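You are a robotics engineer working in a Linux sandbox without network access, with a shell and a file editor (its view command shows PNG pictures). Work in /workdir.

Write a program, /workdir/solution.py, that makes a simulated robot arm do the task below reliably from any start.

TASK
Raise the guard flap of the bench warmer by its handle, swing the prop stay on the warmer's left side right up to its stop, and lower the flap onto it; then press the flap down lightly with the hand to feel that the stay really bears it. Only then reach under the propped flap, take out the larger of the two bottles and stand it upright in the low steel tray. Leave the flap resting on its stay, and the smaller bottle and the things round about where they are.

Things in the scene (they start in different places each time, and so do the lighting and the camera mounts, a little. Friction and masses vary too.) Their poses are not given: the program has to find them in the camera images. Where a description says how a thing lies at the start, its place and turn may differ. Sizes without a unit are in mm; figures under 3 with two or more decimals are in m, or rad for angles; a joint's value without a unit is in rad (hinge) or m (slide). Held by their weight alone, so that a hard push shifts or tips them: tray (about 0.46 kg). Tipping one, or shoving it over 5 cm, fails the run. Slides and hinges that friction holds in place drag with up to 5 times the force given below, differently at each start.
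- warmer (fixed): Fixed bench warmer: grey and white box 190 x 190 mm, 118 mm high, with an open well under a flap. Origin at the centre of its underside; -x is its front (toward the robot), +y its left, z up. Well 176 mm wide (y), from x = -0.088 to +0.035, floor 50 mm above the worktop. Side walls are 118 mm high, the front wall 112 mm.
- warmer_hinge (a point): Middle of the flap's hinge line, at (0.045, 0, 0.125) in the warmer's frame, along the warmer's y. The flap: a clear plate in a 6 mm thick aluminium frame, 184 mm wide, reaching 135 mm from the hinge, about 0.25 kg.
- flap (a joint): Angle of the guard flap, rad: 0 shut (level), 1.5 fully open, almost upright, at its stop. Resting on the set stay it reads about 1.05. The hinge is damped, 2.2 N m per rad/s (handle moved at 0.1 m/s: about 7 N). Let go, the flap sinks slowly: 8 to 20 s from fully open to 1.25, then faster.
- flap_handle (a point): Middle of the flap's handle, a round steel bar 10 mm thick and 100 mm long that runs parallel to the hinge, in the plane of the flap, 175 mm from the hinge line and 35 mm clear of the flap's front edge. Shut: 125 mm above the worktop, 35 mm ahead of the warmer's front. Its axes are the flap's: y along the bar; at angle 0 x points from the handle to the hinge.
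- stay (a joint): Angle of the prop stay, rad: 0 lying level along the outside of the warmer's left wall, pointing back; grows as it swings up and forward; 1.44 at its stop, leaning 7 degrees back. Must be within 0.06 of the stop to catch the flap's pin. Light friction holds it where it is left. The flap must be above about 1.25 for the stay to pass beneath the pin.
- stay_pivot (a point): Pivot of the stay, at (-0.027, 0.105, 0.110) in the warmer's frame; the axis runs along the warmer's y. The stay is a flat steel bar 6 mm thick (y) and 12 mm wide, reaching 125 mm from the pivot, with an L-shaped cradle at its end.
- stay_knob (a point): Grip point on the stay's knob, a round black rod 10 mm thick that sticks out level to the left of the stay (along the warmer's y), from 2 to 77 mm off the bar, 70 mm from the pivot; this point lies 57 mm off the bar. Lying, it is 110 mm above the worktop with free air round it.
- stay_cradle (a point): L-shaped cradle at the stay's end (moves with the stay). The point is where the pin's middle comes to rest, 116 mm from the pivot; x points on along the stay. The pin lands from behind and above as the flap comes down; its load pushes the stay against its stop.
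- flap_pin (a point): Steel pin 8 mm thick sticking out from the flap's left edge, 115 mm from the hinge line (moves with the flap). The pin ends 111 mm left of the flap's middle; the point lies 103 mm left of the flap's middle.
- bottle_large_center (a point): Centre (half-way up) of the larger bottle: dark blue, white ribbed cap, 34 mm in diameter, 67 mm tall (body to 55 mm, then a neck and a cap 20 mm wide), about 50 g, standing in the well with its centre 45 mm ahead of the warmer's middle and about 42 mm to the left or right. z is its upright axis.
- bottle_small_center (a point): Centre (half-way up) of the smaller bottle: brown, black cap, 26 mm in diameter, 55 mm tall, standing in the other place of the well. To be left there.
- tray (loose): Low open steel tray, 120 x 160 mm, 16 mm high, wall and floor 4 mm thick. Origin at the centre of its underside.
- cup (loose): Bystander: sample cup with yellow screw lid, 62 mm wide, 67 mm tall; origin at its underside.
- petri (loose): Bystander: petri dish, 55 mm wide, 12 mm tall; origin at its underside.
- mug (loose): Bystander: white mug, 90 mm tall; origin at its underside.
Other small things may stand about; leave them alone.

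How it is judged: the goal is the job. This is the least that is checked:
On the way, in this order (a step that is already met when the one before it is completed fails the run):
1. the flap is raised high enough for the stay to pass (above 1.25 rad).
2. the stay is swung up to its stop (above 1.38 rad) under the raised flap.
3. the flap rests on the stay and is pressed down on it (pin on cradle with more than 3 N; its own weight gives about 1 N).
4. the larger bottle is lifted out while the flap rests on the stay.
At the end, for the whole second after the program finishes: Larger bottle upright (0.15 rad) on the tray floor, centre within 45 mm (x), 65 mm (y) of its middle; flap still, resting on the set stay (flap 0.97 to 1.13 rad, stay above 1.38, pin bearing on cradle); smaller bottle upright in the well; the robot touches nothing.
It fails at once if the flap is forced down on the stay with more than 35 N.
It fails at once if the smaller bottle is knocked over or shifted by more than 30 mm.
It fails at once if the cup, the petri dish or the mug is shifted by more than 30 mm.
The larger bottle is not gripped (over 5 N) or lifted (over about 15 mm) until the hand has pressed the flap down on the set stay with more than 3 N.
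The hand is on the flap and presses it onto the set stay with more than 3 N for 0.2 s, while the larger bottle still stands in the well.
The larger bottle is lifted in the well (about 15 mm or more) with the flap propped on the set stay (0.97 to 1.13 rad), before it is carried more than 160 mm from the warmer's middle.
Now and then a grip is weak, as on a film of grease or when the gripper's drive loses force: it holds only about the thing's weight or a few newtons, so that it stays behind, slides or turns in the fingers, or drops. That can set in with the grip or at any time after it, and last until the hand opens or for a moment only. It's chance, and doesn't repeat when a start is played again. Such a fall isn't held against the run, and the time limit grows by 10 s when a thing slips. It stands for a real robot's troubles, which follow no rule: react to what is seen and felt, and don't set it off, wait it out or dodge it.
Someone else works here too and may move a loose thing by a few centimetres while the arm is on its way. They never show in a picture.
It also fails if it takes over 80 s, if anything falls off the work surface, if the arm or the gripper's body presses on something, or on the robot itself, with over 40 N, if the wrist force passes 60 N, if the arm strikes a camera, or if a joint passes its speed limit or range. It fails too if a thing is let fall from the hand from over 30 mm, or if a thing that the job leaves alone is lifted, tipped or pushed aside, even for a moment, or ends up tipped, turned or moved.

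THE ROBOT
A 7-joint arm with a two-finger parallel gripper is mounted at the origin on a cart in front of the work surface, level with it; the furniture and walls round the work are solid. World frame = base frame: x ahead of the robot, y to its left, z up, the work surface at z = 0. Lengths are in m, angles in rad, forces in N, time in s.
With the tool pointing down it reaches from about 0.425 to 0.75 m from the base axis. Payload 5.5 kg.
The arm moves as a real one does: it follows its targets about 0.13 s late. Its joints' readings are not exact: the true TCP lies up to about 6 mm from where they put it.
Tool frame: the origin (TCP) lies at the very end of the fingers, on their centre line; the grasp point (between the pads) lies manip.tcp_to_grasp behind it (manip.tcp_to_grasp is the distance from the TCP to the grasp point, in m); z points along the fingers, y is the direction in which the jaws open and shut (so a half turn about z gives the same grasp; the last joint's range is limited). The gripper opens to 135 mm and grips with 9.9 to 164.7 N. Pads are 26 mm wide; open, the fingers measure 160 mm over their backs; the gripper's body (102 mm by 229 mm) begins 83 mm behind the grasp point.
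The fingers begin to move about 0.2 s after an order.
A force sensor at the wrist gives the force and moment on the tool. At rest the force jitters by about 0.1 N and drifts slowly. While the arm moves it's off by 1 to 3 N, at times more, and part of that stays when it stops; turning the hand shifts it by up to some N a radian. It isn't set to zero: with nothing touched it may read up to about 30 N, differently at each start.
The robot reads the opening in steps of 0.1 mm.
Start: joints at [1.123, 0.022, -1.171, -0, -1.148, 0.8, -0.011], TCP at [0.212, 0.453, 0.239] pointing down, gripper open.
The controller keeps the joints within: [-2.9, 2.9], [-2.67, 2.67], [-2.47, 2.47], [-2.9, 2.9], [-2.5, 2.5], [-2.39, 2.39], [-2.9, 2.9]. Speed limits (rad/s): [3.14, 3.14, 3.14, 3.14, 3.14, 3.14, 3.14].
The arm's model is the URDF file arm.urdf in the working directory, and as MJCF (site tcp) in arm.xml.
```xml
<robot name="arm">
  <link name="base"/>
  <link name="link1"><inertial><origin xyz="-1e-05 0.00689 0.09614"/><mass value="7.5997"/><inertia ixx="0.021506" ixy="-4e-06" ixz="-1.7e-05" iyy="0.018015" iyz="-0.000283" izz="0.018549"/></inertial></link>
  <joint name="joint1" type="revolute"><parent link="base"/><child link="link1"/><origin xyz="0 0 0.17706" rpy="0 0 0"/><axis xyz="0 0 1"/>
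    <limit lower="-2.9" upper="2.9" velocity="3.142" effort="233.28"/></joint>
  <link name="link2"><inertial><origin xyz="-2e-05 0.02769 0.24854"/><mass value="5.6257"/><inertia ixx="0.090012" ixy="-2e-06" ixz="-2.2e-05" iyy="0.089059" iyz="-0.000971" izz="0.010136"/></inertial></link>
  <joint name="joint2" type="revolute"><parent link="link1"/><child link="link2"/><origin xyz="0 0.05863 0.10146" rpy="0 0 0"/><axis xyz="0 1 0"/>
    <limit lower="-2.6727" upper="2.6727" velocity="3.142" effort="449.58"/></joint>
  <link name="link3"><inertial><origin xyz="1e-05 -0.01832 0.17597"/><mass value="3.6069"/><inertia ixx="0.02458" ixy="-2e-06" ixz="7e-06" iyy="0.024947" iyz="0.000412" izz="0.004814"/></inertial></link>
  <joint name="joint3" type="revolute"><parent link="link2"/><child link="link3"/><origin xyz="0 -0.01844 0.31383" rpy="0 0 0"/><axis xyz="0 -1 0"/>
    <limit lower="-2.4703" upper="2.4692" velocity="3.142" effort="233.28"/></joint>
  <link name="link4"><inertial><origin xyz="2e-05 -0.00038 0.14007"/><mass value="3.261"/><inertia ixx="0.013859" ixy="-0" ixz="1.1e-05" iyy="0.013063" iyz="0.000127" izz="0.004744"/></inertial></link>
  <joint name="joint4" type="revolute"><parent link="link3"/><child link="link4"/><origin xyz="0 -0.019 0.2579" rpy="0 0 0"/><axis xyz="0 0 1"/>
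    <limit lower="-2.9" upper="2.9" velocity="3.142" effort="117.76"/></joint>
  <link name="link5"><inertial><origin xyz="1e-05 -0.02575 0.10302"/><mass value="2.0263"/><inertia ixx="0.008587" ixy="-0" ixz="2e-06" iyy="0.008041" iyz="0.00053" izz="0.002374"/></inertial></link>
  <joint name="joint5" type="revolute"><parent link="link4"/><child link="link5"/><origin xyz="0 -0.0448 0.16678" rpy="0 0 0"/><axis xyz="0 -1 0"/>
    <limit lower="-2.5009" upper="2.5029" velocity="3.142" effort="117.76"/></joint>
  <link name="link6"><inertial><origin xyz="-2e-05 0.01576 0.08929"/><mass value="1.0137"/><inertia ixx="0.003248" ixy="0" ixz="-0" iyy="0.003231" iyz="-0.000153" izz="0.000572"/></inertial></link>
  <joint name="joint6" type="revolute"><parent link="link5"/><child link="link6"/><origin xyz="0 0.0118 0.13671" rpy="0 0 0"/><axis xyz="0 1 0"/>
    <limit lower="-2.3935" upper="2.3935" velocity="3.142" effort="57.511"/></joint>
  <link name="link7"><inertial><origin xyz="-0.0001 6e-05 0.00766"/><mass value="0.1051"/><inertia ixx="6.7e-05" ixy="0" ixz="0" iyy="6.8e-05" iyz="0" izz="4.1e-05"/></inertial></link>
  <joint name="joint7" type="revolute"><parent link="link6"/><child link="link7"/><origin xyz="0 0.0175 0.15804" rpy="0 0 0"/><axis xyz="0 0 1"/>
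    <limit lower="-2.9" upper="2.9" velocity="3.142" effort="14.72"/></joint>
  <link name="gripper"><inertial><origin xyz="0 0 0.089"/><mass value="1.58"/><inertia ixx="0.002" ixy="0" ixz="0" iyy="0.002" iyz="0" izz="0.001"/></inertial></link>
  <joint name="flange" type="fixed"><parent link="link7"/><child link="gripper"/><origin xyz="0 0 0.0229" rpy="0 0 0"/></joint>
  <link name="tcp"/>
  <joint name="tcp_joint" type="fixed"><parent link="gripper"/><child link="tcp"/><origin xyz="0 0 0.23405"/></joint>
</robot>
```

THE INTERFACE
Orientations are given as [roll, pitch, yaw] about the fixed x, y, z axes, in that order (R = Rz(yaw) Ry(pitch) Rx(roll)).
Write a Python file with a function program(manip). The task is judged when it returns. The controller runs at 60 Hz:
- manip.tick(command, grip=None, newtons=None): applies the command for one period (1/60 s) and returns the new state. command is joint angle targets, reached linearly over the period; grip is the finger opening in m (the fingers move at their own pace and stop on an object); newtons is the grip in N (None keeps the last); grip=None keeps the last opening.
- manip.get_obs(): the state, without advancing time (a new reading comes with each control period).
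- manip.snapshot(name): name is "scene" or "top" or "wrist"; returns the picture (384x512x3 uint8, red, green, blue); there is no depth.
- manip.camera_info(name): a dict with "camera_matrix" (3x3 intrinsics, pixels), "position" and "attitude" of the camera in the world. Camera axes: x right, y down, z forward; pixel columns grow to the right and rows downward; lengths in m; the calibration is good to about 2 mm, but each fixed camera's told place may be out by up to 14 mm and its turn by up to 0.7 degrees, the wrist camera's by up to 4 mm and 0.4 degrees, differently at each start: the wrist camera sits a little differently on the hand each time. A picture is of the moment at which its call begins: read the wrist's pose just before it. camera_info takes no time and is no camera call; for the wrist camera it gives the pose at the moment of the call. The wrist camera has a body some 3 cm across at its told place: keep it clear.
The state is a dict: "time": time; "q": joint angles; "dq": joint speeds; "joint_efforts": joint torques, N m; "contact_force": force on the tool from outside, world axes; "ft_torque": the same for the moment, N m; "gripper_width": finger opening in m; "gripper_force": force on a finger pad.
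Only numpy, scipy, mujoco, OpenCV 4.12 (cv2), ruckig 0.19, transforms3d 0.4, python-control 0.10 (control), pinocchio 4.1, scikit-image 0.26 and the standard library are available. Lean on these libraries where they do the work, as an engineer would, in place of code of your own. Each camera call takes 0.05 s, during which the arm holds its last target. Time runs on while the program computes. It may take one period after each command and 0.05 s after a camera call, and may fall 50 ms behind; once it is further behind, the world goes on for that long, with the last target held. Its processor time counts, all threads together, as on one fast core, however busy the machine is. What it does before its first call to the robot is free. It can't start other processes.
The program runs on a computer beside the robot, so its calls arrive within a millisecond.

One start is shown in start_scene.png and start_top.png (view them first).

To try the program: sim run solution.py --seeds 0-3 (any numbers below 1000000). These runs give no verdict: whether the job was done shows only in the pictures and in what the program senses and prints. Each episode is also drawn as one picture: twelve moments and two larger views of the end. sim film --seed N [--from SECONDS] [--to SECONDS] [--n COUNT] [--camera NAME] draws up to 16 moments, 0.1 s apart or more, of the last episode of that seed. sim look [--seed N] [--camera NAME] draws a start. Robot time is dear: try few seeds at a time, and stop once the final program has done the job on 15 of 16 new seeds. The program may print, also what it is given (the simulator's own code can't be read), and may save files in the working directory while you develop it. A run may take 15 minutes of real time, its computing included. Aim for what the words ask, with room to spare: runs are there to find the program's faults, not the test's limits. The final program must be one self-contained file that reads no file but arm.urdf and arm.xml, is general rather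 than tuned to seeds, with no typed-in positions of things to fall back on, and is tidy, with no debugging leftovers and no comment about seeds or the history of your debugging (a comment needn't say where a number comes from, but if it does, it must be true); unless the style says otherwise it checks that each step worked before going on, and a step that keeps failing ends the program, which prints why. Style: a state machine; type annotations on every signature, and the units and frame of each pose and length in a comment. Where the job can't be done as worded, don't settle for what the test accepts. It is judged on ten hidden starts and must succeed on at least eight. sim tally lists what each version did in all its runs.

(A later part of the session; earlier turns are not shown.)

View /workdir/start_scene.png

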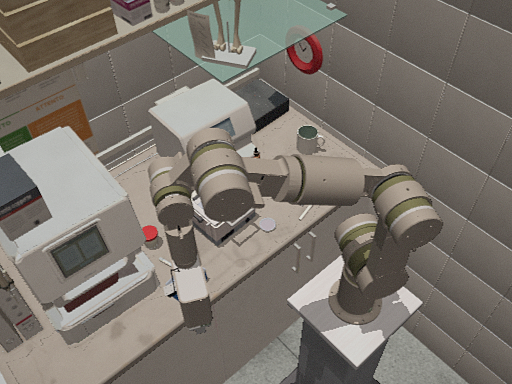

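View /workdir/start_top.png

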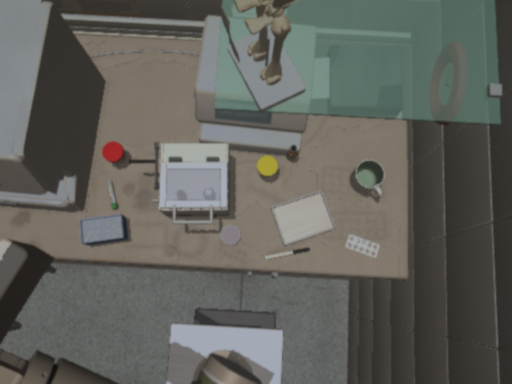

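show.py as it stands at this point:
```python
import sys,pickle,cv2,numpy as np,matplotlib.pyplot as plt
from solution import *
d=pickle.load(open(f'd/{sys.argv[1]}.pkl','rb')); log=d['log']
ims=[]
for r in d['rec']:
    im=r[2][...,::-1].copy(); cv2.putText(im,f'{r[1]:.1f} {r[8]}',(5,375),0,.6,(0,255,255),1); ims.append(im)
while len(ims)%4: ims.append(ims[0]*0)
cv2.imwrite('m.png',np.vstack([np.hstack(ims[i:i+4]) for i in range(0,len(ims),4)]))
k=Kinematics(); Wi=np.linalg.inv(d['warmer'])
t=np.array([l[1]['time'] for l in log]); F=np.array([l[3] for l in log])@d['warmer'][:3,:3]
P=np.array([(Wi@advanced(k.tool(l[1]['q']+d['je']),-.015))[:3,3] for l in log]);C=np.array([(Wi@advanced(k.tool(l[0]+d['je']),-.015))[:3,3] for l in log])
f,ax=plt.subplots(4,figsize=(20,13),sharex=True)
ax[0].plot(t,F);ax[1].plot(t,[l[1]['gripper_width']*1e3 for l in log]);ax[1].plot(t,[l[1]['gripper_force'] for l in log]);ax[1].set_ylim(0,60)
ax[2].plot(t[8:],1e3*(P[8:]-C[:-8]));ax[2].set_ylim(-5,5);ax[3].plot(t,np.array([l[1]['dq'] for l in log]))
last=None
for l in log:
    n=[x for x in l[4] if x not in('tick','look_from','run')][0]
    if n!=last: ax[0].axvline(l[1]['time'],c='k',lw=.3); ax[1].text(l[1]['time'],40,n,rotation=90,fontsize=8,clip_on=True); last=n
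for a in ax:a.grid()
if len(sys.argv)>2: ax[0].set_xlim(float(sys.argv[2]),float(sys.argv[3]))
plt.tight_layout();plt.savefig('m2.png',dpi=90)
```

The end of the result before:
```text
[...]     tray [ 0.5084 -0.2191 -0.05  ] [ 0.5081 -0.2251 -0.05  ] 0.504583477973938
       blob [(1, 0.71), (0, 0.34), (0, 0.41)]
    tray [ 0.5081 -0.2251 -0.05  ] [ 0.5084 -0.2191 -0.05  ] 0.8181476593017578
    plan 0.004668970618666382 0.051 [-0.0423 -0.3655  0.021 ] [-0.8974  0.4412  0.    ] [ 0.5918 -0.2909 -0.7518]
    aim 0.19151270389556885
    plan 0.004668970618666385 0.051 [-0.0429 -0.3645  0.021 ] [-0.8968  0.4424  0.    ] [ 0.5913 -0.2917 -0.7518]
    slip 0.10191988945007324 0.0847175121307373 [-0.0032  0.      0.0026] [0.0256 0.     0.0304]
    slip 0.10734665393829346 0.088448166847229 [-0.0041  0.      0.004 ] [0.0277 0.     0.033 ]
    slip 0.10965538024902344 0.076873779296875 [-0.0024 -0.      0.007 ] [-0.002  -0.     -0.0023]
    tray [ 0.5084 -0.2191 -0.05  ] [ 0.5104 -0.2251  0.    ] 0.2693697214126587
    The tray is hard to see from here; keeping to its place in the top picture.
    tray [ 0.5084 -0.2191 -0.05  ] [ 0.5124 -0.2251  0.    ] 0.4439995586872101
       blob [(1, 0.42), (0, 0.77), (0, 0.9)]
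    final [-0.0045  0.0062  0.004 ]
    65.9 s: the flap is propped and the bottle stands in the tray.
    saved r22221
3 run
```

```bash
cd /workdir; python show.py r22221; cp $(ls -t pics/film_*_15.png | head -1) f.png;  cp $(ls -t pics/film_*_14.png | head -1) f2.png
```

View /workdir/m.png

View /workdir/f.png

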